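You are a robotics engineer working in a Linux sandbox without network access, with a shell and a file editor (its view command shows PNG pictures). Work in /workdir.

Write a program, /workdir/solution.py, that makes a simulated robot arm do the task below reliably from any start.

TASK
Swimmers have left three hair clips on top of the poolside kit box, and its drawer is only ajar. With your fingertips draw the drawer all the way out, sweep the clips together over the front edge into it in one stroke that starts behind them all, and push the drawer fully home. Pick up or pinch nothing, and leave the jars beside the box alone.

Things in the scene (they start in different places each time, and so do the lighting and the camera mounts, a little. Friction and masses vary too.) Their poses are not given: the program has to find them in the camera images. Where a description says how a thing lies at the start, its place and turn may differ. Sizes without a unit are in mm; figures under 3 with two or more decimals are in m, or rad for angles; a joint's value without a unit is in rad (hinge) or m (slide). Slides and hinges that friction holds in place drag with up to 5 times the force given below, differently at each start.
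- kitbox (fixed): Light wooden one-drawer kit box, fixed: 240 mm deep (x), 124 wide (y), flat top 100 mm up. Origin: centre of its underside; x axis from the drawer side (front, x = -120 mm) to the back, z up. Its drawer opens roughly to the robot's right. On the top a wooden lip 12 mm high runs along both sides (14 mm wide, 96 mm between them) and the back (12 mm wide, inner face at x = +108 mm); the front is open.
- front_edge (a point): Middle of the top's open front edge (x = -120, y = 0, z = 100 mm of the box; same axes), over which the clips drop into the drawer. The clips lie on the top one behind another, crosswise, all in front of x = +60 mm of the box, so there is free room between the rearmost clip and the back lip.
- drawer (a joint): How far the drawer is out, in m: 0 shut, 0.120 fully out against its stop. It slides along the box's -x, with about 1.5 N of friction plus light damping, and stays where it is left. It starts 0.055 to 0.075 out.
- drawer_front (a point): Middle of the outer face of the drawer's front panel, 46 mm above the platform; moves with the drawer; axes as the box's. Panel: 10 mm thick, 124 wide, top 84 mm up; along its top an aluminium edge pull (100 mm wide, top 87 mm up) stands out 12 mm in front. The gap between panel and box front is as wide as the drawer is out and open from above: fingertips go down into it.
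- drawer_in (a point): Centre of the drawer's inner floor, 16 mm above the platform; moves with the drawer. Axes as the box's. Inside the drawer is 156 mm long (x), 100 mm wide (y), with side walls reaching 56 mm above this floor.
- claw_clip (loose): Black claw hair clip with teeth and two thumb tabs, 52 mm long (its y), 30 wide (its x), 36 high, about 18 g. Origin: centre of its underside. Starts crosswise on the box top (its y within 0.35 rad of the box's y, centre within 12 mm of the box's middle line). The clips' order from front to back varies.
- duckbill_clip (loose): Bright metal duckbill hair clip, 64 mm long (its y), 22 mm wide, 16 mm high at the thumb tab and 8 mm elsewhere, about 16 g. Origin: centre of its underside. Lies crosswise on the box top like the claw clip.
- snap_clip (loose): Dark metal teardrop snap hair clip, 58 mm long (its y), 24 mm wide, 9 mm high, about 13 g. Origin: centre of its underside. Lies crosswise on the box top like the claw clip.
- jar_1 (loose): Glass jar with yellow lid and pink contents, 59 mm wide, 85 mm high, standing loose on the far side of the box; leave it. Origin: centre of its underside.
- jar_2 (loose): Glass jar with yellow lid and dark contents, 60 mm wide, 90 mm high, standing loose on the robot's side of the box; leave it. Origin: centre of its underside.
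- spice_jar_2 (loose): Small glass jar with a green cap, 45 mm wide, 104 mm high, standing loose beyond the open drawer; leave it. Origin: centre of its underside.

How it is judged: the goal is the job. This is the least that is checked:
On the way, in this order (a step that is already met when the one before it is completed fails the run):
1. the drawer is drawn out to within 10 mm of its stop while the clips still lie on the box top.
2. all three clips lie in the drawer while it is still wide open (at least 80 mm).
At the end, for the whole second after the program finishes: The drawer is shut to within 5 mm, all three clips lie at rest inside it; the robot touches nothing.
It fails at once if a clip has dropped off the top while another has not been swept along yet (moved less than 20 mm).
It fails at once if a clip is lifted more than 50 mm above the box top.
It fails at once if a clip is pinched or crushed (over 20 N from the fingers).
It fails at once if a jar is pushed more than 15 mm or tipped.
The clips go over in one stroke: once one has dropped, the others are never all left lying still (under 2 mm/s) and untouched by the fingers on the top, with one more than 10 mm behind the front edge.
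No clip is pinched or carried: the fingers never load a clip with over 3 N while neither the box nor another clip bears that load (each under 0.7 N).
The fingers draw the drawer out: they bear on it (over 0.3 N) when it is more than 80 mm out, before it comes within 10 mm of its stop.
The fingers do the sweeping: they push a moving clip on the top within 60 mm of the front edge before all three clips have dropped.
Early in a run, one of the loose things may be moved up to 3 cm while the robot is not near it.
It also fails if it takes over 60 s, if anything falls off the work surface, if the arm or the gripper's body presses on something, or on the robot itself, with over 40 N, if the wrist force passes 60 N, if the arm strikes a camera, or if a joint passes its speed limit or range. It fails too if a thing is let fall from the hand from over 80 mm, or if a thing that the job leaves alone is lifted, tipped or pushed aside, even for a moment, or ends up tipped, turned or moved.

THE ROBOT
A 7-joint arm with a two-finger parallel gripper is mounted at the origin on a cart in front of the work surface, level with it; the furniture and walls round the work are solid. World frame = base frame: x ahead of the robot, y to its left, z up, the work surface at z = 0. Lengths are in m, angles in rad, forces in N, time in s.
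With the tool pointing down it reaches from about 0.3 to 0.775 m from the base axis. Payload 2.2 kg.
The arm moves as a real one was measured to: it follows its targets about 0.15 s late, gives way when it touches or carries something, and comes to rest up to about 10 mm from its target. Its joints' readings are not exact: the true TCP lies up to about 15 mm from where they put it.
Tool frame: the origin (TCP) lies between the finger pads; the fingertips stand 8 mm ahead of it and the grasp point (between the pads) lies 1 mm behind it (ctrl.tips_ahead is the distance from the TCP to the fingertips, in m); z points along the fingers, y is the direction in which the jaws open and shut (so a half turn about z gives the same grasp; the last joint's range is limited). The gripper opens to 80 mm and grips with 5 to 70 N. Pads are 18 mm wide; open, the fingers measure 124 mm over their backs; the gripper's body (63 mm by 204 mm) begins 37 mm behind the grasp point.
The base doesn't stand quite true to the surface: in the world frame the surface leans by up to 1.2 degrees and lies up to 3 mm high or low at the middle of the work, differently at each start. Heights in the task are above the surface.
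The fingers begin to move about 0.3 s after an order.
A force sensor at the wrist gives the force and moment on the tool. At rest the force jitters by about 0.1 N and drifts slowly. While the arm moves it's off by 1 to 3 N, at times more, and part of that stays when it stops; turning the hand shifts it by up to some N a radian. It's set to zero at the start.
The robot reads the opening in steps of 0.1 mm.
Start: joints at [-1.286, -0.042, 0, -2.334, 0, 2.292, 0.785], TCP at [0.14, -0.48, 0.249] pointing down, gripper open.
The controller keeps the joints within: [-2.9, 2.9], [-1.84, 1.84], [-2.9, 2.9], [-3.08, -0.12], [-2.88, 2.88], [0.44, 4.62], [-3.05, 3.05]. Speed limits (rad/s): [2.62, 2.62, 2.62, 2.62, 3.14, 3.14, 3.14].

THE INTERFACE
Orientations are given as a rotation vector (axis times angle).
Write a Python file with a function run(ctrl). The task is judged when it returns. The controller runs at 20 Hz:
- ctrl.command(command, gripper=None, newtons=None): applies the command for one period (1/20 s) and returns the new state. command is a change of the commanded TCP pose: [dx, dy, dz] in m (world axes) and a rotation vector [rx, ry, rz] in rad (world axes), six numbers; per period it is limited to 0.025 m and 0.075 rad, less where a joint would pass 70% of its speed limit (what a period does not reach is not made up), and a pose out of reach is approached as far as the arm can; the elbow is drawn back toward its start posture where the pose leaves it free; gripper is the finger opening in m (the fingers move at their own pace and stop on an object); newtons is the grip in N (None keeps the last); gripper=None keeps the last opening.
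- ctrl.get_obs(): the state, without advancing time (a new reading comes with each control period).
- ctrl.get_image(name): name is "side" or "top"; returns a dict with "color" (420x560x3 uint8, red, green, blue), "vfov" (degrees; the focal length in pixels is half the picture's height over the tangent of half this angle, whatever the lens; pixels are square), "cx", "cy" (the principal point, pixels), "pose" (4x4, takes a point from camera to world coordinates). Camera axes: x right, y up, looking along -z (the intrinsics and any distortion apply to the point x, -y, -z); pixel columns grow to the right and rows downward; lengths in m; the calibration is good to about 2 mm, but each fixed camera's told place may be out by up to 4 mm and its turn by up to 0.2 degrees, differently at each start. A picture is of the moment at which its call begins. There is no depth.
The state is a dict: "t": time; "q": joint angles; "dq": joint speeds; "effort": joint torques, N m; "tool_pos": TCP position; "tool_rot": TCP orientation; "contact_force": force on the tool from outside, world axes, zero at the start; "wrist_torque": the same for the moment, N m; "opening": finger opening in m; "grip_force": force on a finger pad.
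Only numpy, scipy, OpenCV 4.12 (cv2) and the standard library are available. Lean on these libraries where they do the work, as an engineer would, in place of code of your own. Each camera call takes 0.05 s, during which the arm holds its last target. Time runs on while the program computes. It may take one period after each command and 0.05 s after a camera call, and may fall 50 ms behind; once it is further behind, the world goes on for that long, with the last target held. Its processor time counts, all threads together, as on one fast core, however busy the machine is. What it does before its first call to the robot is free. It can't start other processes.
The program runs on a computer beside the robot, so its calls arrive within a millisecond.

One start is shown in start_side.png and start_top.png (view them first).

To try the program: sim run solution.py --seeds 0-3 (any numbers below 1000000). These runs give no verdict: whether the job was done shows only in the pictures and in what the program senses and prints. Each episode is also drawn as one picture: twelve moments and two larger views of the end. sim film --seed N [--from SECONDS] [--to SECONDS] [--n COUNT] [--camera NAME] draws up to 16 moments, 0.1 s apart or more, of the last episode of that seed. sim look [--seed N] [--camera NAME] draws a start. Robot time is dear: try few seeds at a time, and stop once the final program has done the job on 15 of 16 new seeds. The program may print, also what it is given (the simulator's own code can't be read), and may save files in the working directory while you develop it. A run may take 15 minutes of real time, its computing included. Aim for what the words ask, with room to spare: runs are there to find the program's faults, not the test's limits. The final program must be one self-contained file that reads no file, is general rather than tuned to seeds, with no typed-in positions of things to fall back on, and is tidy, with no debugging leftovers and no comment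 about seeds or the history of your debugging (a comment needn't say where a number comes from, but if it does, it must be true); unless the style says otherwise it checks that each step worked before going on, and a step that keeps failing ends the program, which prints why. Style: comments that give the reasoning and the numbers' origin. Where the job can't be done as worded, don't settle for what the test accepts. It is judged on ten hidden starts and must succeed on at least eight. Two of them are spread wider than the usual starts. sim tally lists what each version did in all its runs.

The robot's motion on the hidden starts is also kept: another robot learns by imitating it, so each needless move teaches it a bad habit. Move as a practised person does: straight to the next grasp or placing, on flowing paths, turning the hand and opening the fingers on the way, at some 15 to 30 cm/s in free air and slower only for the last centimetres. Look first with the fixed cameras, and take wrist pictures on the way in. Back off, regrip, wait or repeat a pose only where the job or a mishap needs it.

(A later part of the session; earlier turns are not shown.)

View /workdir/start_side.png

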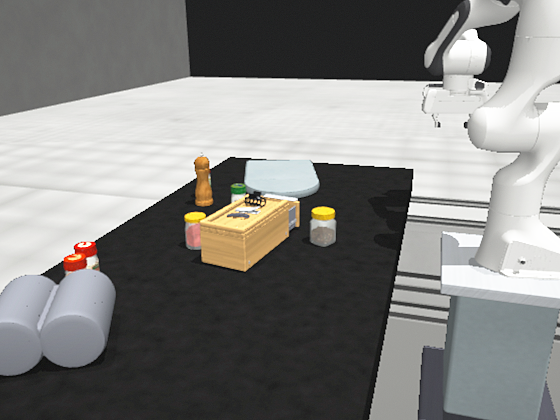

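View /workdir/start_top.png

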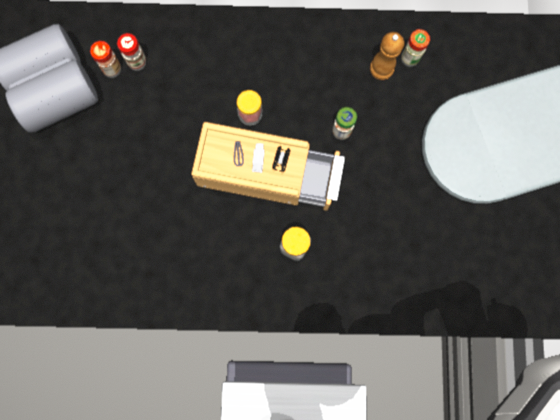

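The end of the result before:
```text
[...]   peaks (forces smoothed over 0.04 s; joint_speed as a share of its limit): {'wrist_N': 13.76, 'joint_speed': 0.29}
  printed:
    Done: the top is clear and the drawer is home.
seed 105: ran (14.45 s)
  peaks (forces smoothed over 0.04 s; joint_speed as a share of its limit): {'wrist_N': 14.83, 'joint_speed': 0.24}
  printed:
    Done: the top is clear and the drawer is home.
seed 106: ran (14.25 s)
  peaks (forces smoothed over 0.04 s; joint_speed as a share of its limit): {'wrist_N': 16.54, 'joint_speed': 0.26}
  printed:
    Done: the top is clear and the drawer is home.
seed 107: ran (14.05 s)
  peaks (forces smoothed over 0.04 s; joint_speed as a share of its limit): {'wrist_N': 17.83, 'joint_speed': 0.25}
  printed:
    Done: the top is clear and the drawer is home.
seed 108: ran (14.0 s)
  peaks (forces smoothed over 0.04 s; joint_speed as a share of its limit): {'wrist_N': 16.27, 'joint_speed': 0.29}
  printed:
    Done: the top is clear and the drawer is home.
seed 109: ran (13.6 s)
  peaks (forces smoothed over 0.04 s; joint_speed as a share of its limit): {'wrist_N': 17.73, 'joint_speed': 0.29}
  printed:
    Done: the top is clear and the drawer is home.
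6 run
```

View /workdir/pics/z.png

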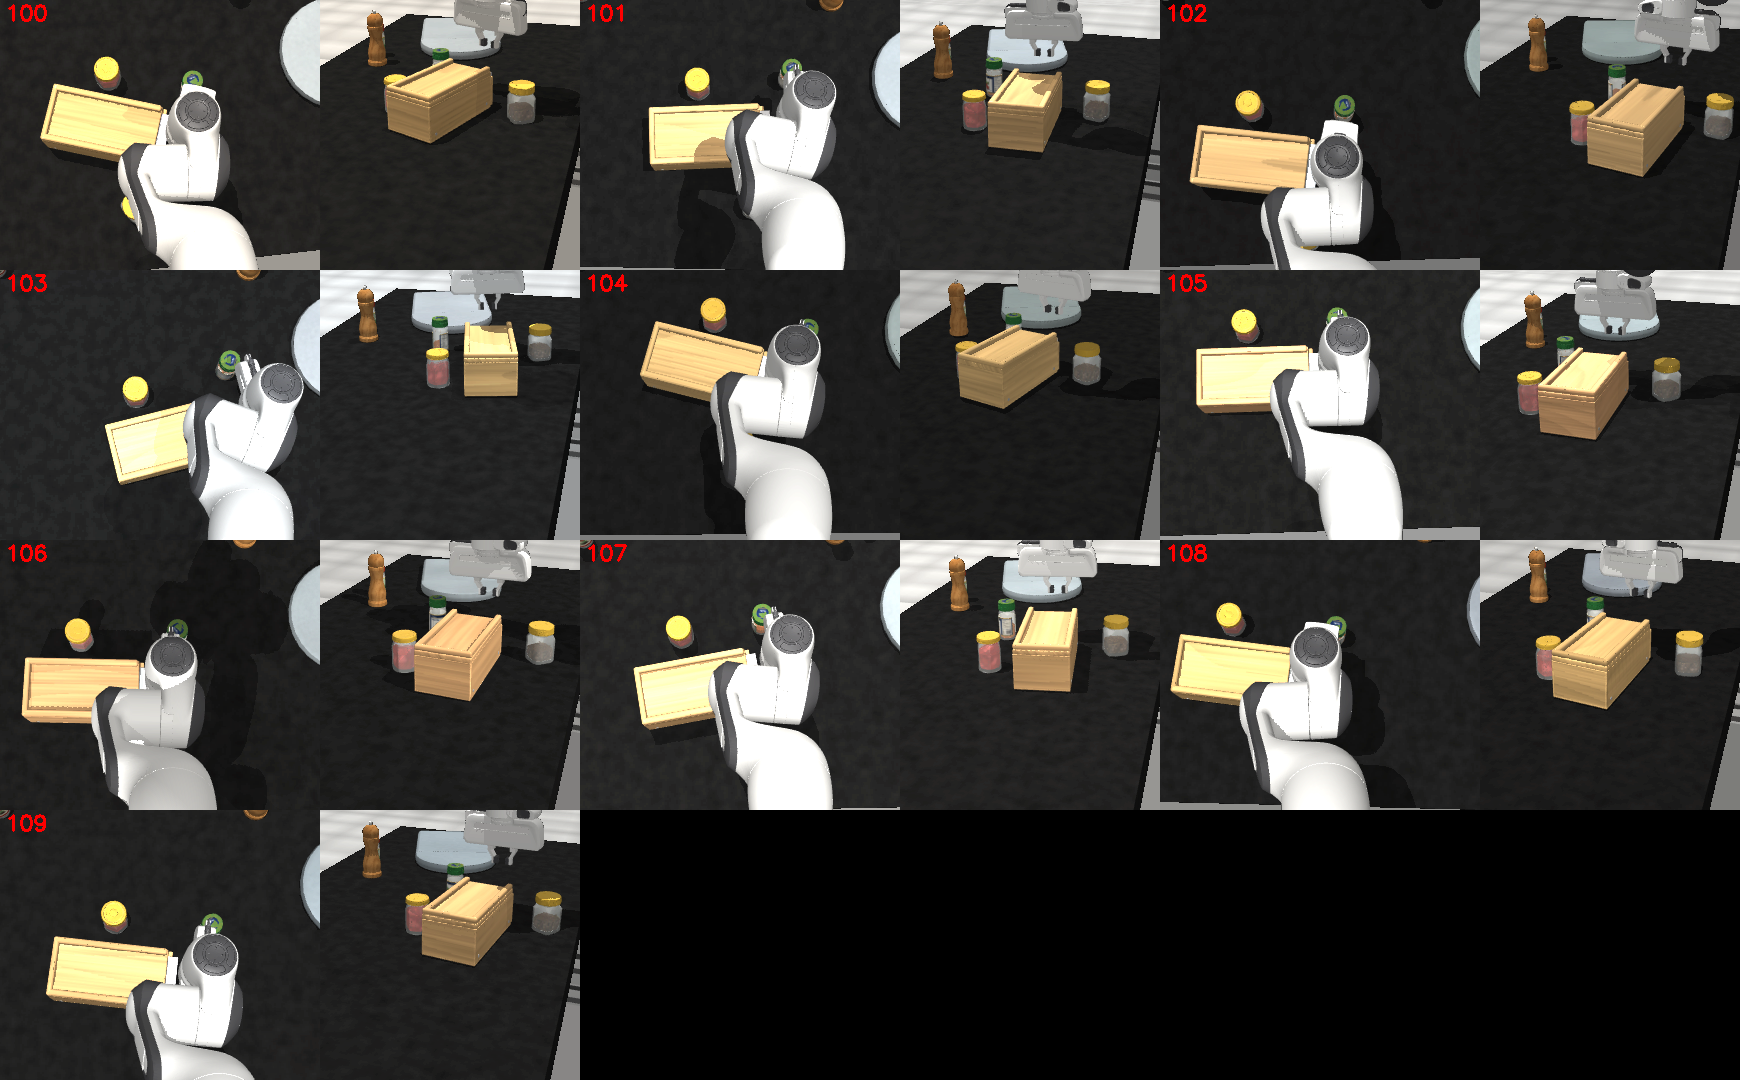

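```bash
cd /workdir; cat > st.py <<'E'
from solution import *
import pickle
D=[pickle.load(open(f'data/s{i}.pkl','rb')) for i in range(12)]
def see(d,g):
    f=lambda s:dict(s,color=np.clip(s['color']*np.array(g),0,255).astype(np.uint8))
    top,side=Camera(f(d['top'])),Camera(f(d['side']));b=find_box(top);align_to_box(side,b);c=clips_on_top(top,top.first,b)
    return np.r_[b.origin[:2]*1e3,side.centre,drawer_out(top,b)*1e3,np.array(c[0])*1e3,len(c)]
for g in([.55]*3,[.7]*3,[1.1]*3,[1.2]*3,[1,.95,.85],[.9,.95,1.08]):
    e=[];bad=[]
    for i,d in enumerate(D):
        try:e.append(abs(see(d,g)-see(d,[1]*3)))
        except Failure as x:bad.append((i,str(x)))
    print(g,np.max(e,0).round(1),bad)
E
python3 st.py
```

```text
[0.55, 0.55, 0.55] [ 0.8  0.   0.3  0.   1.   1.  19.   1. ] []
[0.7, 0.7, 0.7] [ 0.4  0.1  0.2  0.   1.   1.  19.   1. ] []
[1.1, 1.1, 1.1] [ 0.6  0.6  0.2  0.2  1.  65.   2.   1. ] []
[1.2, 1.2, 1.2] [ 0.7  1.1  0.3  0.3  1.  60.  45.   2. ] [(5, "the wooden thing in the picture does not have the box's shape")]
Traceback (most recent call last):
  File "/workdir/st.py", line 13, in <module>
    print(g,np.max(e,0).round(1),bad)
            ~~~~~~^^^^^
ValueError: zero-size array to reduction operation maximum which has no identity
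```

```bash
cd /workdir; python3 - <<'E'
s=open('solution.py').read()
def R(a,b):
    global s
    assert s.count(a)==1,a
    s=s.replace(a,b)
a=s.index("def find_box"); b=s.index("    # The drawer opens to the robot's right")
s=s[:a]+'''def find_box(top):
    """The box is the pale orange patch of the box's size.

    Strong light bleaches the wood and warm light tints the floor, so no single
    saturation limit serves: several are tried. The jars' lids lie above them all.
    """
    hsv = cv2.cvtColor(top.first, cv2.COLOR_RGB2HSV)
    rectangles = []
    for saturation in (15, 30, 50, 75, 100):
        wood = cv2.inRange(hsv, (10, saturation, 110), (36, 175, 255))
        wood = cv2.morphologyEx(wood, cv2.MORPH_OPEN, np.ones((3, 3)))
        for patch in cv2.findContours(wood, cv2.RETR_EXTERNAL, cv2.CHAIN_APPROX_SIMPLE)[0]:
            rim = top.on_plane(patch[:, 0], TOP_Z)
            rectangles.append(cv2.minAreaRect(rim[:, :2].astype(np.float32)))
    size = np.ptp(BOX_CORNERS, axis=0)[:2]
    misfits = [np.abs(sorted(sides, reverse=True) - size).max() for _, sides, _ in rectangles]
    if min(misfits, default=1.0) > 0.04:  # a side wall in view adds up to about 2 cm
        raise Failure("no box in the top picture")
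    (x, y), (length, width), angle = rectangles[np.argmin(misfits)]
'''+s[b:]
R("grey = tint < 0.6 *","grey = tint < 0.45 *")
R('''        if area > 80 and not is_arm:  # mm^2; the wiry snap clip covers several times this
''','''        # Even the wiry snap clip is far over these sizes (mm); streaks of grain are not.
        if area > 150 and min(width, height) > 10 and not is_arm:
''')
R("x = (max(rear_x, CLIPS_END_X - 0.010) + BACK_LIP_X) / 2","""# Midway between the rear clip and the back lip, but never hard against either.
        x = (np.clip(rear_x, CLIPS_END_X - 0.010, CLIPS_END_X + 0.020) + BACK_LIP_X) / 2""")
open('solution.py','w').write(s)
E
sed -i 's/\[.9,.95,1.08\])/[.9,.95,1.08],[1,.97,.92])/' st.py; python3 st.py; python3 v.py | head -12 | cut -c1-130
cat > st2.py <<'E'
from solution import *
import pickle,glob
for f in glob.glob('data/r_*.pkl'):
    d=pickle.load(open(f,'rb'));top=Camera.__new__(Camera);top.__dict__=d['top'];box=Box.__new__(Box);box.__dict__=d['box']
    T=[s[1] for s in d['shots'] if s[0]=='top']
    g=lambda im,k:np.clip(im*np.array(k),0,255).astype(np.uint8)
    print(f,[(len(clips_on_top(top,g(T[1],k),box)),len(clips_on_top(top,g(T[-1],k),box))) for k in(.6,1,1.1,1.2,[1,.95,.85],[.9,.95,1.08])])
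E
python3 st2.py
```

```text
[0.55, 0.55, 0.55] [ 8.8  1.7  3.5  0.5  1.  40.   8.   1. ] []
[0.7, 0.7, 0.7] [8.9 1.7 3.5 0.5 0.  4.  8.  0. ] []
[1.1, 1.1, 1.1] [7.3 1.1 2.7 0.5 1.  1.  8.  1. ] []
[1.2, 1.2, 1.2] [ 9.   1.5  3.5  0.6  1.  65.  14.   2. ] []
[1, 0.95, 0.85] [9.1 1.8 3.6 0.4 1.  2.  9.  1. ] []
[0.9, 0.95, 1.08] [8.8 1.7 3.5 0.3 1.  2.  8.  2. ] [(5, 'no box in the top picture')]
[1, 0.97, 0.92] [6.8 1.  2.6 0.4 1.  1.  7.  1. ] []
[0.5683 0.0451] 1.23 [1.5 0.2] 0.07 [[45.0, -12.0], [-2.0, 8.0], [-42.0, 11.0]] 0.021
[0.5394 0.0468] 1.883 [-0.1 -3.1] 0.067 [[38.0, 6.0], [-7.0, -13.0], [-54.0, -4.0]] 0.022
[0.5741 0.0713] 1.28 [-0.6  0.5] 0.058 [[46.0, 5.0], [-1.0, -1.0], [-56.0, 5.0]] 0.018
[0.4537 0.1171] 1.63 [-0.2 -1.3] 0.071 [[46.0, 1.0], [-5.0, -7.0], [-55.0, -1.0]] 0.016
[0.5206 0.2152] 1.277 [-0.7 -2. ] 0.062 [[41.0, 8.0], [-4.0, 2.0], [-47.0, -4.0]] 0.02
[0.5045 0.0899] 1.418 [ 2.9 -1.6] 0.056 [[38.0, 19.0], [-2.0, 18.0], [-52.0, 6.0]] 0.021
[0.544  0.1057] 1.485 [ 0.8 -2.4] 0.065 [[41.0, 11.0], [-7.0, -12.0], [-53.0, 9.0]] 0.018
[0.4884 0.1092] 1.376 [ 1.  -2.6] 0.066 [[45.0, -1.0], [-1.0, 1.0], [-56.0, 10.0]] 0.018
[0.4442 0.1172] 1.774 [ 1.4 -4.4] 0.066 [[42.0, -5.0], [-8.0, 0.0], [-52.0, 5.0]] 0.019
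[ 0.5146 -0.007 ] 1.759 [4.3 1.5] 0.059 [[34.0, 16.0], [-5.0, 8.0], [-50.0, 15.0]] 0.019
[0.4953 0.001 ] 1.32 [ 0.1 -1.2] 0.06 [[42.0, 6.0], [-12.0, 9.0], [-55.0, -9.0]] 0.019
[0.6179 0.0419] 1.244 [-5.  -1.9] 0.065 [[48.0, -11.0], [-6.0, 3.0], [-55.0, 11.0]] 0.018
data/r_618_42.pkl [(3, 0), (3, 0), (3, 0), (3, 0), (3, 0), (3, 0)]
data/r_454_117.pkl [(3, 0), (3, 0), (3, 0), (3, 0), (3, 0), (3, 0)]
data/r_544_106.pkl [(3, 0), (3, 0), (3, 0), (3, 0), (2, 0), (3, 0)]
data/r_444_117.pkl [(2, 0), (2, 0), (2, 0), (2, 0), (2, 0), (2, 0)]
data/r_521_215.pkl [(3, 0), (3, 0), (3, 0), (3, 0), (3, 0), (3, 0)]
data/r_498_91.pkl [(3, 0), (3, 0), (3, 0), (3, 0), (2, 0), (3, 0)]
data/r_488_109.pkl [(3, 0), (3, 0), (3, 0), (3, 0), (3, 0), (3, 0)]
data/r_506_-9.pkl [(3, 0), (3, 0), (3, 0), (3, 0), (3, 0), (3, 0)]
data/r_495_1.pkl [(3, 0), (3, 0), (3, 0), (3, 0), (3, 0), (3, 0)]
```

```bash
cd /workdir; python3 - <<'E'
s=open('solution.py').read()
def R(a,b):
    global s
    assert s.count(a)==1,a
    s=s.replace(a,b)
a=s.index("            fall = sample(wood, across - normal)"); b=s.index("            count += len(points)")
s=s[:a]+'''            inside = sample(wood, across - normal)
            fall = inside - sample(wood, across + normal)
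            is_edge = (fall == ndimage.maximum_filter1d(fall, 7)) & (fall > 15)  # above the noise
            # The true outline loses nearly all the warmth; a crease between a lit and a
            # shaded face may lose as much in absolute terms, but a smaller share.
            share = is_edge * fall / (np.abs(inside) + 10)
            edge.append(across[np.arange(len(points)), share.argmax(axis=1)][is_edge.any(axis=1)])
'''+s[b:]
R("for reach in (8, 3):  # pixels searched to either side: coarse, then fine","for reach in (9, 6):  # pixels searched to either side; the second pass starts closer")
open('solution.py','w').write(s)
E
python3 st.py; python3 v.py | head -12 | cut -c1-130
cat > v3.py <<'E'
from solution import *
import pickle
o=[]
for i in range(12):
    d=pickle.load(open(f'data/s{i}.pkl','rb'));top=Camera(d['top']);box=find_box(top)
    c=top.project(box.to_world(BOX_CORNERS)); m=c.mean(0).astype(int)-[70,50]
    v=cv2.resize(top.first[m[1]:m[1]+100,m[0]:m[0]+140,::-1],None,fx=4,fy=4,interpolation=cv2.INTER_CUBIC)
    cv2.polylines(v,[((outline(c)[0]-m+.5)*4-.5).round().astype(np.int32)],True,(0,0,255));o.append(v)
cv2.imwrite('pics/z2.png',np.vstack([np.hstack(o[r*3:r*3+3]) for r in range(4)]))
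E
python3 v3.py
```

View /workdir/pics/z2.png

```text
[0.55, 0.55, 0.55] [ 0.4  0.1  0.1  0.1  1.  40.   1.   1. ] []
[0.7, 0.7, 0.7] [ 0.1  0.1  0.1  0.   1.   4.  10.   0. ] []
[1.1, 1.1, 1.1] [0.5 0.3 0.2 0.1 1.  1.  2.  1. ] []
[1.2, 1.2, 1.2] [ 0.7  0.6  0.4  0.2  1.  65.  22.   1. ] []
[1, 0.95, 0.85] [0.1 0.2 0.1 0.1 1.  2.  8.  1. ] []
[0.9, 0.95, 1.08] [0.3 0.2 0.1 0.  1.  2.  4.  2. ] [(5, 'no box in the top picture')]
[1, 0.97, 0.92] [0.1 0.1 0.  0.  1.  1.  2.  1. ] []
[0.5683 0.0451] 1.23 [1.5 0.2] 0.07 [[45.0, -12.0], [-2.0, 8.0], [-42.0, 11.0]] 0.023
[0.5394 0.0468] 1.883 [-0.1 -3.1] 0.067 [[38.0, 6.0], [-7.0, -13.0], [-54.0, -4.0]] 0.02
[0.5741 0.0713] 1.28 [-0.8  0.5] 0.058 [[46.0, 5.0], [-1.0, -1.0], [-56.0, 5.0]] 0.017
[0.4537 0.1171] 1.63 [-0.2 -1.3] 0.071 [[46.0, 1.0], [-5.0, -7.0], [-55.0, -1.0]] 0.018
[0.519  0.2158] 1.275 [-1.3 -2.3] 0.062 [[41.0, 7.0], [-4.0, 1.0], [-47.0, -6.0]] 0.02
[0.4967 0.0911] 1.415 [ 0.1 -2.2] 0.056 [[38.0, 11.0], [-2.0, 10.0], [-52.0, -2.0]] 0.021
[0.544  0.1058] 1.485 [ 0.7 -2.3] 0.065 [[41.0, 12.0], [-2.0, -9.0], [-53.0, 9.0]] 0.02
[0.4873 0.1095] 1.377 [ 0.7 -2.7] 0.066 [[45.0, -2.0], [-1.0, 0.0], [-56.0, 9.0]] 0.021
[0.4428 0.1168] 1.77 [ 0.8 -4.5] 0.066 [[42.0, -7.0], [-8.0, -1.0], [-52.0, 4.0]] 0.021
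[ 0.5053 -0.0087] 1.76 [0.7 1.2] 0.059 [[34.0, 7.0], [-5.0, -2.0], [-50.0, 5.0]] 0.019
[0.4953 0.001 ] 1.32 [-0.  -1.2] 0.06 [[42.0, 6.0], [-12.0, 9.0], [-55.0, -9.0]] 0.02
[0.6179 0.0419] 1.244 [-5.  -1.9] 0.065 [[48.0, -11.0], [-6.0, 3.0], [-55.0, 11.0]] 0.021
```

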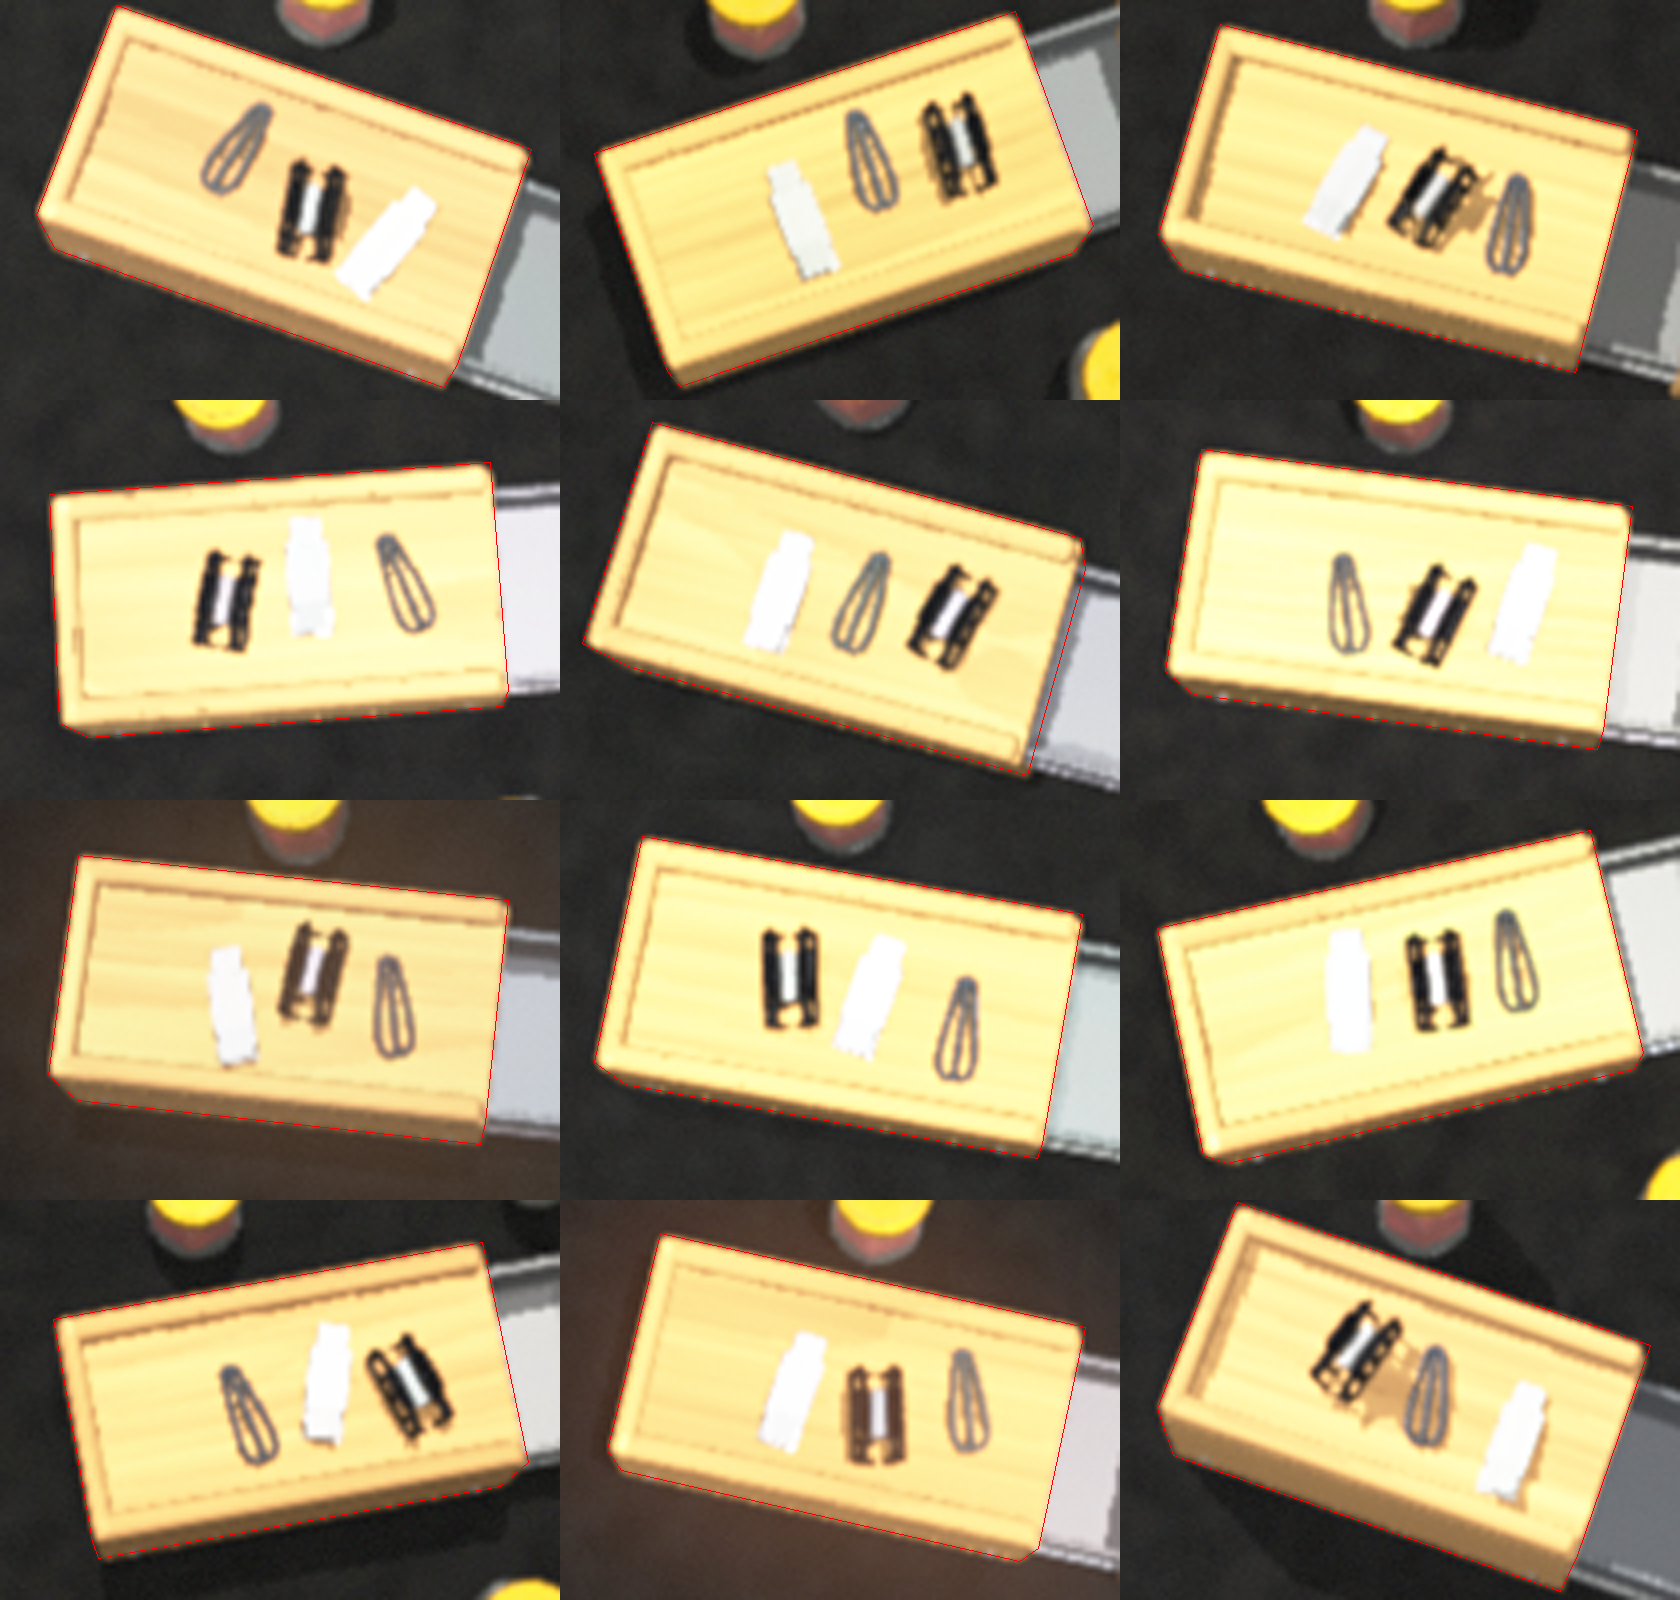

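```bash
cd /workdir; python3 - <<'E'
s=open('solution.py').read()
a='''so no single
    saturation limit serves: several are tried. The jars' lids lie above them all.'''
assert a in s
s=s.replace(a,'''so no single
    lower limit on saturation serves: several are tried.''')
open('solution.py','w').write(s)
E
sed -n '1,205p' solution.py; sim run solution.py --seeds 200-207 | grep -v drawn | grep -v printed; python3 e.py 200 207
```

View /workdir/pics/z.png

```text
"""Draw the kit box's drawer out, sweep the hair clips into it and push it home.

The hand points down with its jaws across the box and keeps one narrow opening
for the whole job: the two fingers serve as hook, broom and pusher and never
close on anything. All paths are paths of the point between the fingertips, in
the box's frame (x towards the back, z up, metres).

The joint readings can be 15 mm out, which is more than the job allows. So the
hand is located in the same pictures as the box, and the result is sharpened by
the contacts the job makes anyway: the drawer's stop and the box top.
"""
import cv2
import numpy as np
from scipy import ndimage
from scipy.optimize import least_squares
from scipy.spatial.transform import Rotation

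# The box, from the task's description.
FRONT_X = -0.120
BACK_LIP_X = 0.108
TOP_Z = 0.100
BOX_CORNERS = np.array([[x, y, z] for x in (-0.120, 0.120)
                        for y in (-0.062, 0.062) for z in (0.0, 0.112)])
TRAVEL = 0.120
PULL_X = FRONT_X - 0.010 - 0.012  # outer edge of the pull when shut: panel + overhang
PULL_Z = 0.087
CLIPS_END_X = 0.060               # the clips start in front of this

# The hand.
FINGER_HALF = 0.008  # half a finger's width along the box, as measured by touch
# A fingertip is 15 mm thick (measured in pictures). At this opening the gap
# between the fingers and those to the lips (96 mm apart) are each 22 mm, the
# narrowest clip's width, so a clip has no easy way past.
OPENING = 0.022

# Where the fingertips go.
# At the drawer: 12 mm below the pull's top. The gripper's body, 46 mm above the
# tips, then clears the lips (112 mm) and the tallest jar (104 mm) even if the arm
# sags. That jar stands on the far side, so the hand also keeps a little to the near one.
HOOK_Y, HOOK_Z = 0.008, 0.075
CRUISE_Z = 0.165  # 29 mm above the claw clip on the top
HOP_Z = 0.110     # 23 mm above the pull

# Speeds (m/s) and acceleration (m/s^2): brisk in free air, slow only just before a hard stop.
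FREE, NEAR, SLIDE, CREEP = 0.26, 0.14, 0.11, 0.04
ACCEL = 0.8
PERIOD = 0.05
LAG = 0.15  # the arm follows its targets this late

# Forces (N).
TOUCH = 3.5   # just above the moving sensor's 1 to 3 N error
PRESS = 4.0   # on the top while sweeping
BUMP = 8.0    # where no contact is expected
JAM = 22.0    # about three times the stiffest drawer's 7.5 N, far below the 60 N limit

TRIES = 3


class Failure(Exception):
    """A step that could not be done; the message says why."""


# ---------------------------------------------------------------- geometry

class Box:
    """The box's frame in the world."""

    def __init__(self, x, y, yaw):
        self.origin = np.array([x, y, 0.0])
        self.axes = Rotation.from_euler("z", yaw).as_matrix()

    def to_world(self, points):
        return np.asarray(points) @ self.axes.T + self.origin

    def from_world(self, points):
        return (np.asarray(points) - self.origin) @ self.axes


class Camera:
    """A fixed pinhole camera, with its picture of the scene before the arm moved."""

    def __init__(self, shot):
        self.first = shot["color"]
        self.focal = self.first.shape[0] / 2 / np.tan(np.radians(shot["vfov"]) / 2)
        self.centre = np.array([shot["cx"], shot["cy"]], float)
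        self.axes = shot["pose"][:3, :3] * [1, -1, -1]
        self.pos = shot["pose"][:3, 3]

    def project(self, points):
        local = (np.asarray(points) - self.pos) @ self.axes
        return self.centre + self.focal * local[..., :2] / local[..., 2:]

    def on_plane(self, pixels, z):
        rays = np.c_[(pixels - self.centre) / self.focal, np.ones(len(pixels))] @ self.axes.T
        return self.pos + rays * (z - self.pos[2]) / rays[:, 2:]

    def sensitivity(self, point, box):
        """Pixels that a world point moves per metre along each of the box's axes (2x3)."""
        return (self.project(point + 1e-3 * box.axes.T) - self.project(point)).T / 1e-3


def sample(image, pixels):
    return cv2.remap(image, pixels.astype(np.float32), None, cv2.INTER_LINEAR)


def plan_view(camera, image, box, xs, ys, z):
    """The picture resampled on a level grid in the box's frame (rows: ys, columns: xs)."""
    x, y = np.meshgrid(xs, ys)
    return sample(image, camera.project(box.to_world(np.dstack([x, y, np.full_like(x, z)]))))


# ---------------------------------------------------------------- seeing the box and the clips

def warmth(rgb):
    """Red minus blue: high on wood, lit or shaded, and near zero on table, metal and robot."""
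    return rgb[..., 0].astype(np.float32) - rgb[..., 2]


def outline(corners):
    """Corners, sides and outward normals of the convex outline of some pixels."""
    hull = corners[cv2.convexHull(corners.astype(np.float32), returnPoints=False)[:, 0]]
    sides = np.roll(hull, -1, axis=0) - hull
    return hull, sides, sides[:, ::-1] * [1, -1] / np.linalg.norm(sides, axis=1, keepdims=True)


def fit_outline(rgb, corners_at, guess, lower_only=False):
    """Adjust the parameters of corners_at() until the box's outline lies on the wood's edge."""
    wood = warmth(rgb)
    for reach in (9, 6):  # pixels searched to either side; the second pass starts closer
        steps = np.arange(-reach, reach + 0.1, 0.25)
        edge, count = [], 0
        for start, side, normal in zip(*outline(corners_at(guess))):
            if lower_only and normal[1] < -0.4:
                continue
            along = np.linspace(0.1, 0.9, max(2, int(np.linalg.norm(side) / 2)))
            points = start + along[:, None] * side
            across = points[:, None] + steps[:, None] * normal
            inside = sample(wood, across - normal)
            fall = inside - sample(wood, across + normal)
            is_edge = (fall == ndimage.maximum_filter1d(fall, 7)) & (fall > 15)  # above the noise
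            # The true outline loses nearly all the warmth; a crease between a lit and a
            # shaded face may lose as much in absolute terms, but a smaller share.
            share = is_edge * fall / (np.abs(inside) + 10)
            edge.append(across[np.arange(len(points)), share.argmax(axis=1)][is_edge.any(axis=1)])
            count += len(points)
        edge = np.vstack(edge)
        if len(edge) < count / 3:
            raise Failure("the box's outline does not show in the picture")

        def misses(params):
            hull, _, normals = outline(corners_at(params))
            return (edge @ normals.T - (hull * normals).sum(axis=1)).max(axis=1)

        # The robust loss ignores stretches where a jar or the drawer adjoins the box.
        fit = least_squares(misses, guess, loss="cauchy", f_scale=0.7, x_scale="jac")
        guess = fit.x
    if np.median(np.abs(fit.fun)) > 1.5:
        raise Failure("the wooden thing in the picture does not have the box's shape")
    return guess


def find_box(top):
    """The box is the pale orange patch of the box's size.

    Strong light bleaches the wood and warm light tints the floor, so no single
    lower limit on saturation serves: several are tried.
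    """
    hsv = cv2.cvtColor(top.first, cv2.COLOR_RGB2HSV)
    rectangles = []
    for saturation in (15, 30, 50, 75, 100):
        wood = cv2.inRange(hsv, (10, saturation, 110), (36, 175, 255))
        wood = cv2.morphologyEx(wood, cv2.MORPH_OPEN, np.ones((3, 3)))
        for patch in cv2.findContours(wood, cv2.RETR_EXTERNAL, cv2.CHAIN_APPROX_SIMPLE)[0]:
            rim = top.on_plane(patch[:, 0], TOP_Z)
            rectangles.append(cv2.minAreaRect(rim[:, :2].astype(np.float32)))
    size = np.ptp(BOX_CORNERS, axis=0)[:2]
    misfits = [np.abs(sorted(sides, reverse=True) - size).max() for _, sides, _ in rectangles]
    if min(misfits, default=1.0) > 0.04:  # a side wall in view adds up to about 2 cm
        raise Failure("no box in the top picture")
    (x, y), (length, width), angle = rectangles[np.argmin(misfits)]
    # The drawer opens to the robot's right, so the box's x axis points left: 0 < yaw < pi.
    yaw = np.radians(angle + (0 if length > width else 90)) % np.pi
    return Box(*fit_outline(top.first, lambda p: top.project(Box(*p).to_world(BOX_CORNERS)),
                            [x, y, yaw]))


def align_to_box(side, box):
    """Shift the side camera's model onto the box, so that its mounting error cancels."""
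    corners = side.project(box.to_world(BOX_CORNERS))
    # From the side, the upper outline is confused by the clips and the drawer's panel.
    side.centre += fit_outline(side.first, lambda shift: corners + shift, [0.0, 0.0],
                               lower_only=True)


def drawer_out(top, box):
    """How far the drawer is out: where the bright pull ends against the dark table."""
    outs = np.arange(-0.010, TRAVEL + 0.020, 0.001)
    strip = plan_view(top, top.first, box, PULL_X - outs, np.linspace(-0.04, 0.04, 21), PULL_Z)
    light = np.median(strip.min(axis=2), axis=0)
    fall = -ndimage.gaussian_filter1d(light, 2, order=1, mode="nearest")
    # A lit drawer floor ends in an edge too, so take the outermost strong one.
    peaks = (fall == ndimage.maximum_filter1d(fall, 11)) & (fall > max(0.4 * fall.max(), 4))
    if not peaks.any():
        raise Failure("the drawer's pull does not show in the top picture")
    return outs[peaks][-1]
seed 200: ran (14.4 s)
  peaks (forces smoothed over 0.04 s; joint_speed as a share of its limit): {'wrist_N': 14.35, 'joint_speed': 0.29}
    Done: the top is clear and the drawer is home.
seed 201: ran (14.15 s)
  peaks (forces smoothed over 0.04 s; joint_speed as a share of its limit): {'wrist_N': 16.0, 'joint_speed': 0.23}
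    Done: the top is clear and the drawer is home.
seed 202: ran (14.25 s)
  peaks (forces smoothed over 0.04 s; joint_speed as a share of its limit): {'wrist_N': 15.18, 'joint_speed': 0.26}
    Done: the top is clear and the drawer is home.
seed 203: ran (13.9 s)
  peaks (forces smoothed over 0.04 s; joint_speed as a share of its limit): {'wrist_N': 14.89, 'joint_speed': 0.27}
    Done: the top is clear and the drawer is home.
seed 204: ran (14.15 s)
  peaks (forces smoothed over 0.04 s; joint_speed as a share of its limit): {'wrist_N': 11.34, 'joint_speed': 0.28}
    Done: the top is clear and the drawer is home.
seed 205: ran (14.25 s)
  peaks (forces smoothed over 0.04 s; joint_speed as a share of its limit): {'wrist_N': 14.04, 'joint_speed': 0.28}
    Done: the top is clear and the drawer is home.
seed 206: ran (13.65 s)
  peaks (forces smoothed over 0.04 s; joint_speed as a share of its limit): {'wrist_N': 17.28, 'joint_speed': 0.27}
    Done: the top is clear and the drawer is home.
seed 207: ran (14.2 s)
  peaks (forces smoothed over 0.04 s; joint_speed as a share of its limit): {'wrist_N': 13.39, 'joint_speed': 0.24}
    Done: the top is clear and the drawer is home.
8 run
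```

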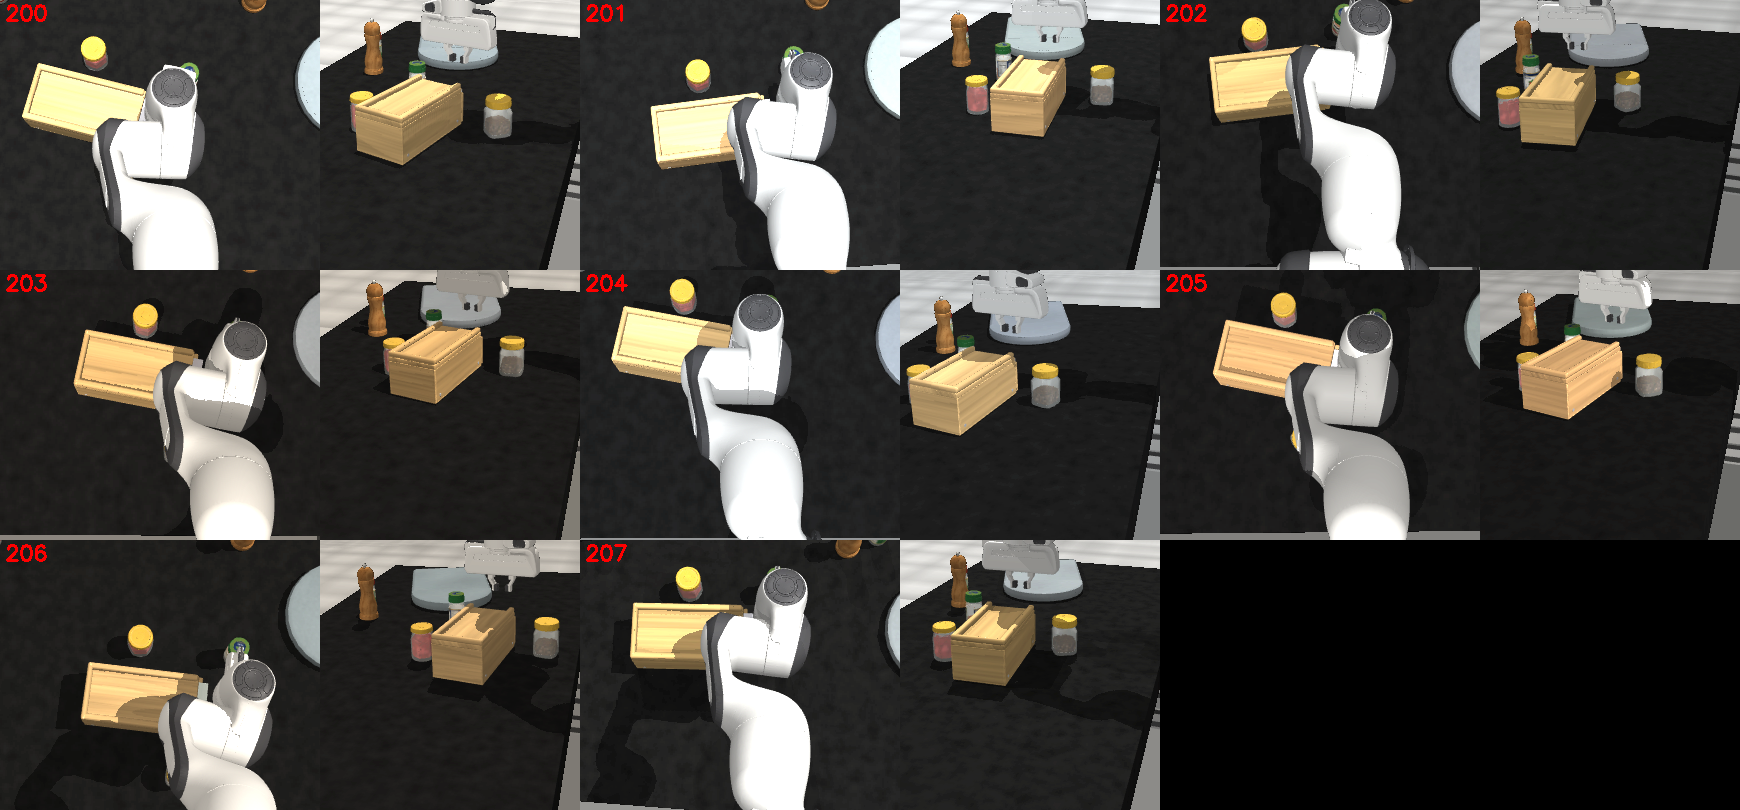

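```bash
cd /workdir; sim run solution.py --seeds 208-215 | grep -v drawn | grep -v printed; python3 e.py 208 215; sim tally
```

View /workdir/pics/z.png

```text
seed 208: ran (14.2 s)
  peaks (forces smoothed over 0.04 s; joint_speed as a share of its limit): {'wrist_N': 14.26, 'joint_speed': 0.24}
    Done: the top is clear and the drawer is home.
seed 209: ran (13.75 s)
  peaks (forces smoothed over 0.04 s; joint_speed as a share of its limit): {'wrist_N': 16.91, 'joint_speed': 0.31}
    Done: the top is clear and the drawer is home.
seed 210: ran (13.75 s)
  peaks (forces smoothed over 0.04 s; joint_speed as a share of its limit): {'wrist_N': 18.07, 'joint_speed': 0.28}
    Done: the top is clear and the drawer is home.
seed 211: ran (1.4 s)
  peaks (forces smoothed over 0.04 s; joint_speed as a share of its limit): {'wrist_N': 0.07, 'joint_speed': 0.0}
    Stopped: the box's outline does not show in the picture.
seed 212: ran (14.0 s)
  peaks (forces smoothed over 0.04 s; joint_speed as a share of its limit): {'wrist_N': 20.19, 'joint_speed': 0.28}
    Done: the top is clear and the drawer is home.
seed 213: ran (14.5 s)
  peaks (forces smoothed over 0.04 s; joint_speed as a share of its limit): {'wrist_N': 15.4, 'joint_speed': 0.26}
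    Done: the top is clear and the drawer is home.
seed 214: ran (13.85 s)
  peaks (forces smoothed over 0.04 s; joint_speed as a share of its limit): {'wrist_N': 16.56, 'joint_speed': 0.34}
    Done: the top is clear and the drawer is home.
seed 215: ran (14.3 s)
  peaks (forces smoothed over 0.04 s; joint_speed as a share of its limit): {'wrist_N': 18.68, 'joint_speed': 0.26}
    Done: the top is clear and the drawer is home.
8 run
version 1, cap.py: 12 runs, on seeds 0-11; peak wrist force 0 N, highest fall 0 mm, largest shift of a thing to be left alone 0 mm
version 2, exp1.py: 2 runs, on seeds 0-1; peak wrist force 22 N, highest fall 49 mm, largest shift of a thing to be left alone 0 mm
version 3, dev.py: 2 runs, on seeds 3-4; peak wrist force 38 N, highest fall 0 mm, largest shift of a thing to be left alone 0 mm
version 4, dev.py: 2 runs, on seeds 3-4; peak wrist force 29 N, highest fall 54 mm, largest shift of a thing to be left alone 0 mm
version 5, dev.py: 2 runs, on seeds 3-4; peak wrist force 19 N, highest fall 55 mm, largest shift of a thing to be left alone 0 mm
version 6, dev.py: 4 runs, on seeds 4-7; peak wrist force 18 N, highest fall 46 mm, largest shift of a thing to be left alone 0 mm
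version 7, fault.py: 1 runs, on seeds 8; peak wrist force 36 N, highest fall 45 mm, largest shift of a thing to be left alone 0 mm
version 8, dev.py: 3 runs, on seeds 9-11; peak wrist force 20 N, highest fall 48 mm, largest shift of a thing to be left alone 0 mm
version 9, solution.py: 10 runs, on seeds 100-109; peak wrist force 21 N, highest fall 54 mm, largest shift of a thing to be left alone 0 mm
version 10, solution.py as it stands: 16 runs, on seeds 200-215; peak wrist force 20 N, highest fall 50 mm, largest shift of a thing to be left alone 0 mm
Traceback (most recent call last):
  File "/workdir/e.py", line 4, in <module>
    im=cv2.imread(glob.glob(f'pics/film_*_{s}.png')[-1])
                  ~~~~~~~~~~~~~~~~~~~~~~~~~~~~~~~~~^^^^
IndexError: list index out of range
```

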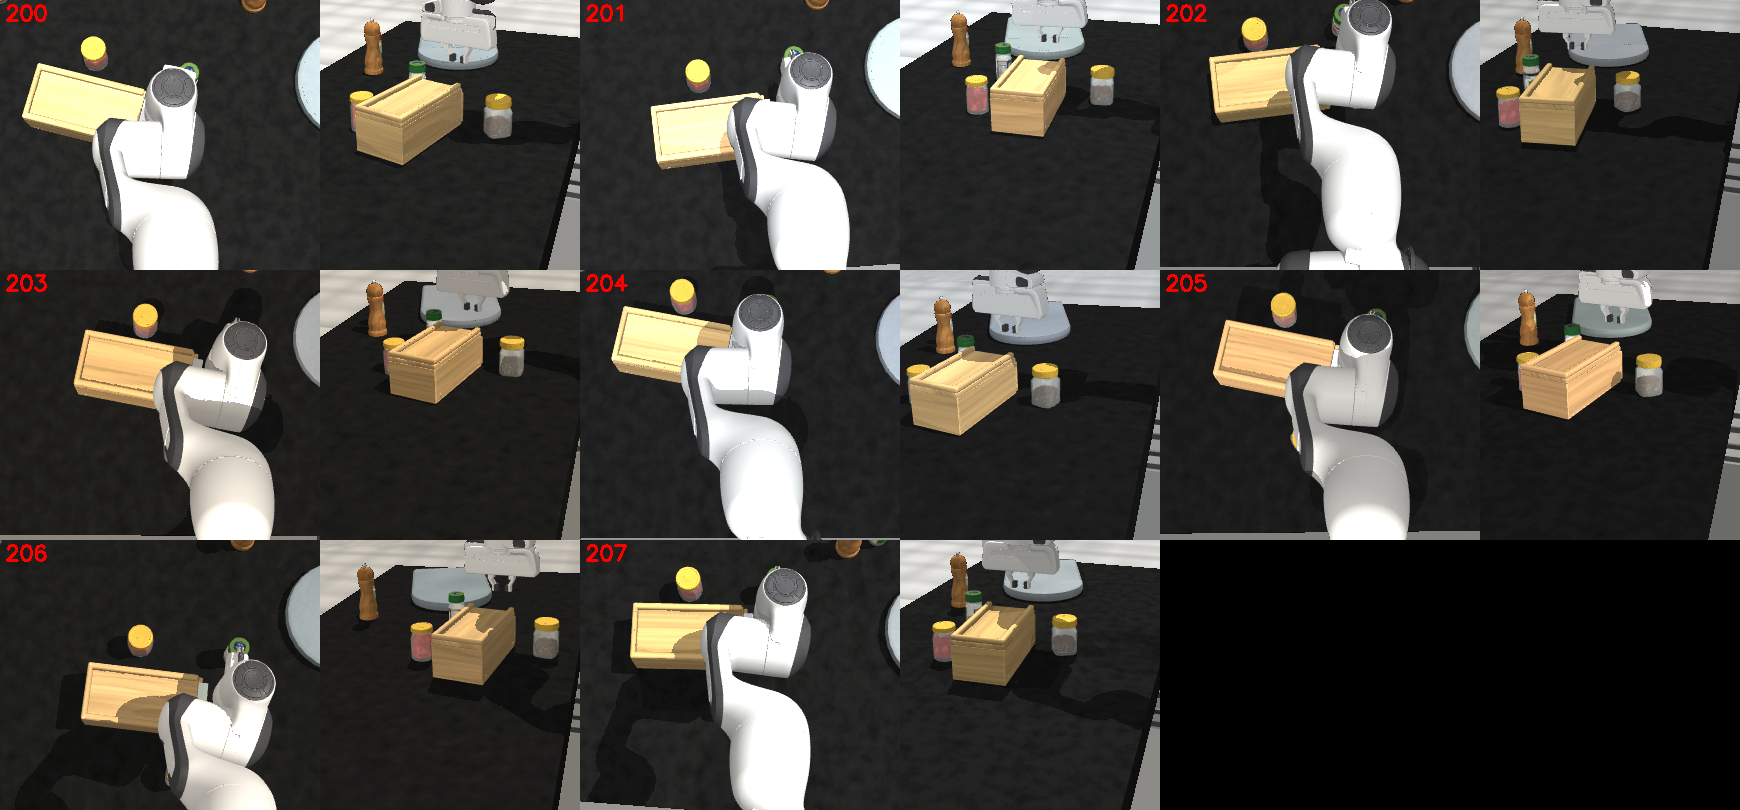

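```bash
cd /workdir; sed -i "s/    im=cv2.imread(glob/    if not glob.glob(f'pics\/film_*_{s}.png'): continue\n&/" e.py; python3 e.py 208 215; sed -i '/if k<1/,$d' cap.py; sim run cap.py --seeds 211 | tail -3; mv $(ls -t data/*.pkl | head -1) data/s12.pkl
python3 - <<'E'
import pickle,cv2,numpy as np,traceback
from solution import *
d=pickle.load(open('data/s12.pkl','rb'))
cv2.imwrite('pics/z2.png',cv2.resize(np.hstack([d[n]['color'][...,::-1] for n in('top','side')]),None,fx=1.6,fy=1.6))
try:
    top=Camera(d['top']);b=find_box(top);print(b.origin,b.axes);align_to_box(Camera(d['side']),b)
except Exception: traceback.print_exc()
E
```

View /workdir/pics/z2.png

View /workdir/pics/z.png

```text
  printed:
    75bcbb
1 run
[0.61050503 0.07337137 0.        ] [[-0.09755436 -0.9952302   0.        ]
 [ 0.9952302  -0.09755436  0.        ]
 [ 0.          0.          1.        ]]
Traceback (most recent call last):
  File "<stdin>", line 6, in <module>
  File "/workdir/solution.py", line 191, in align_to_box
    side.centre += fit_outline(side.first, lambda shift: corners + shift, [0.0, 0.0],
                   ~~~~~~~~~~~^^^^^^^^^^^^^^^^^^^^^^^^^^^^^^^^^^^^^^^^^^^^^^^^^^^^^^^
  File "/workdir/solution.py", line 148, in fit_outline
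    raise Failure("the box's outline does not show in the picture")
solution.Failure: the box's outline does not show in the picture
```

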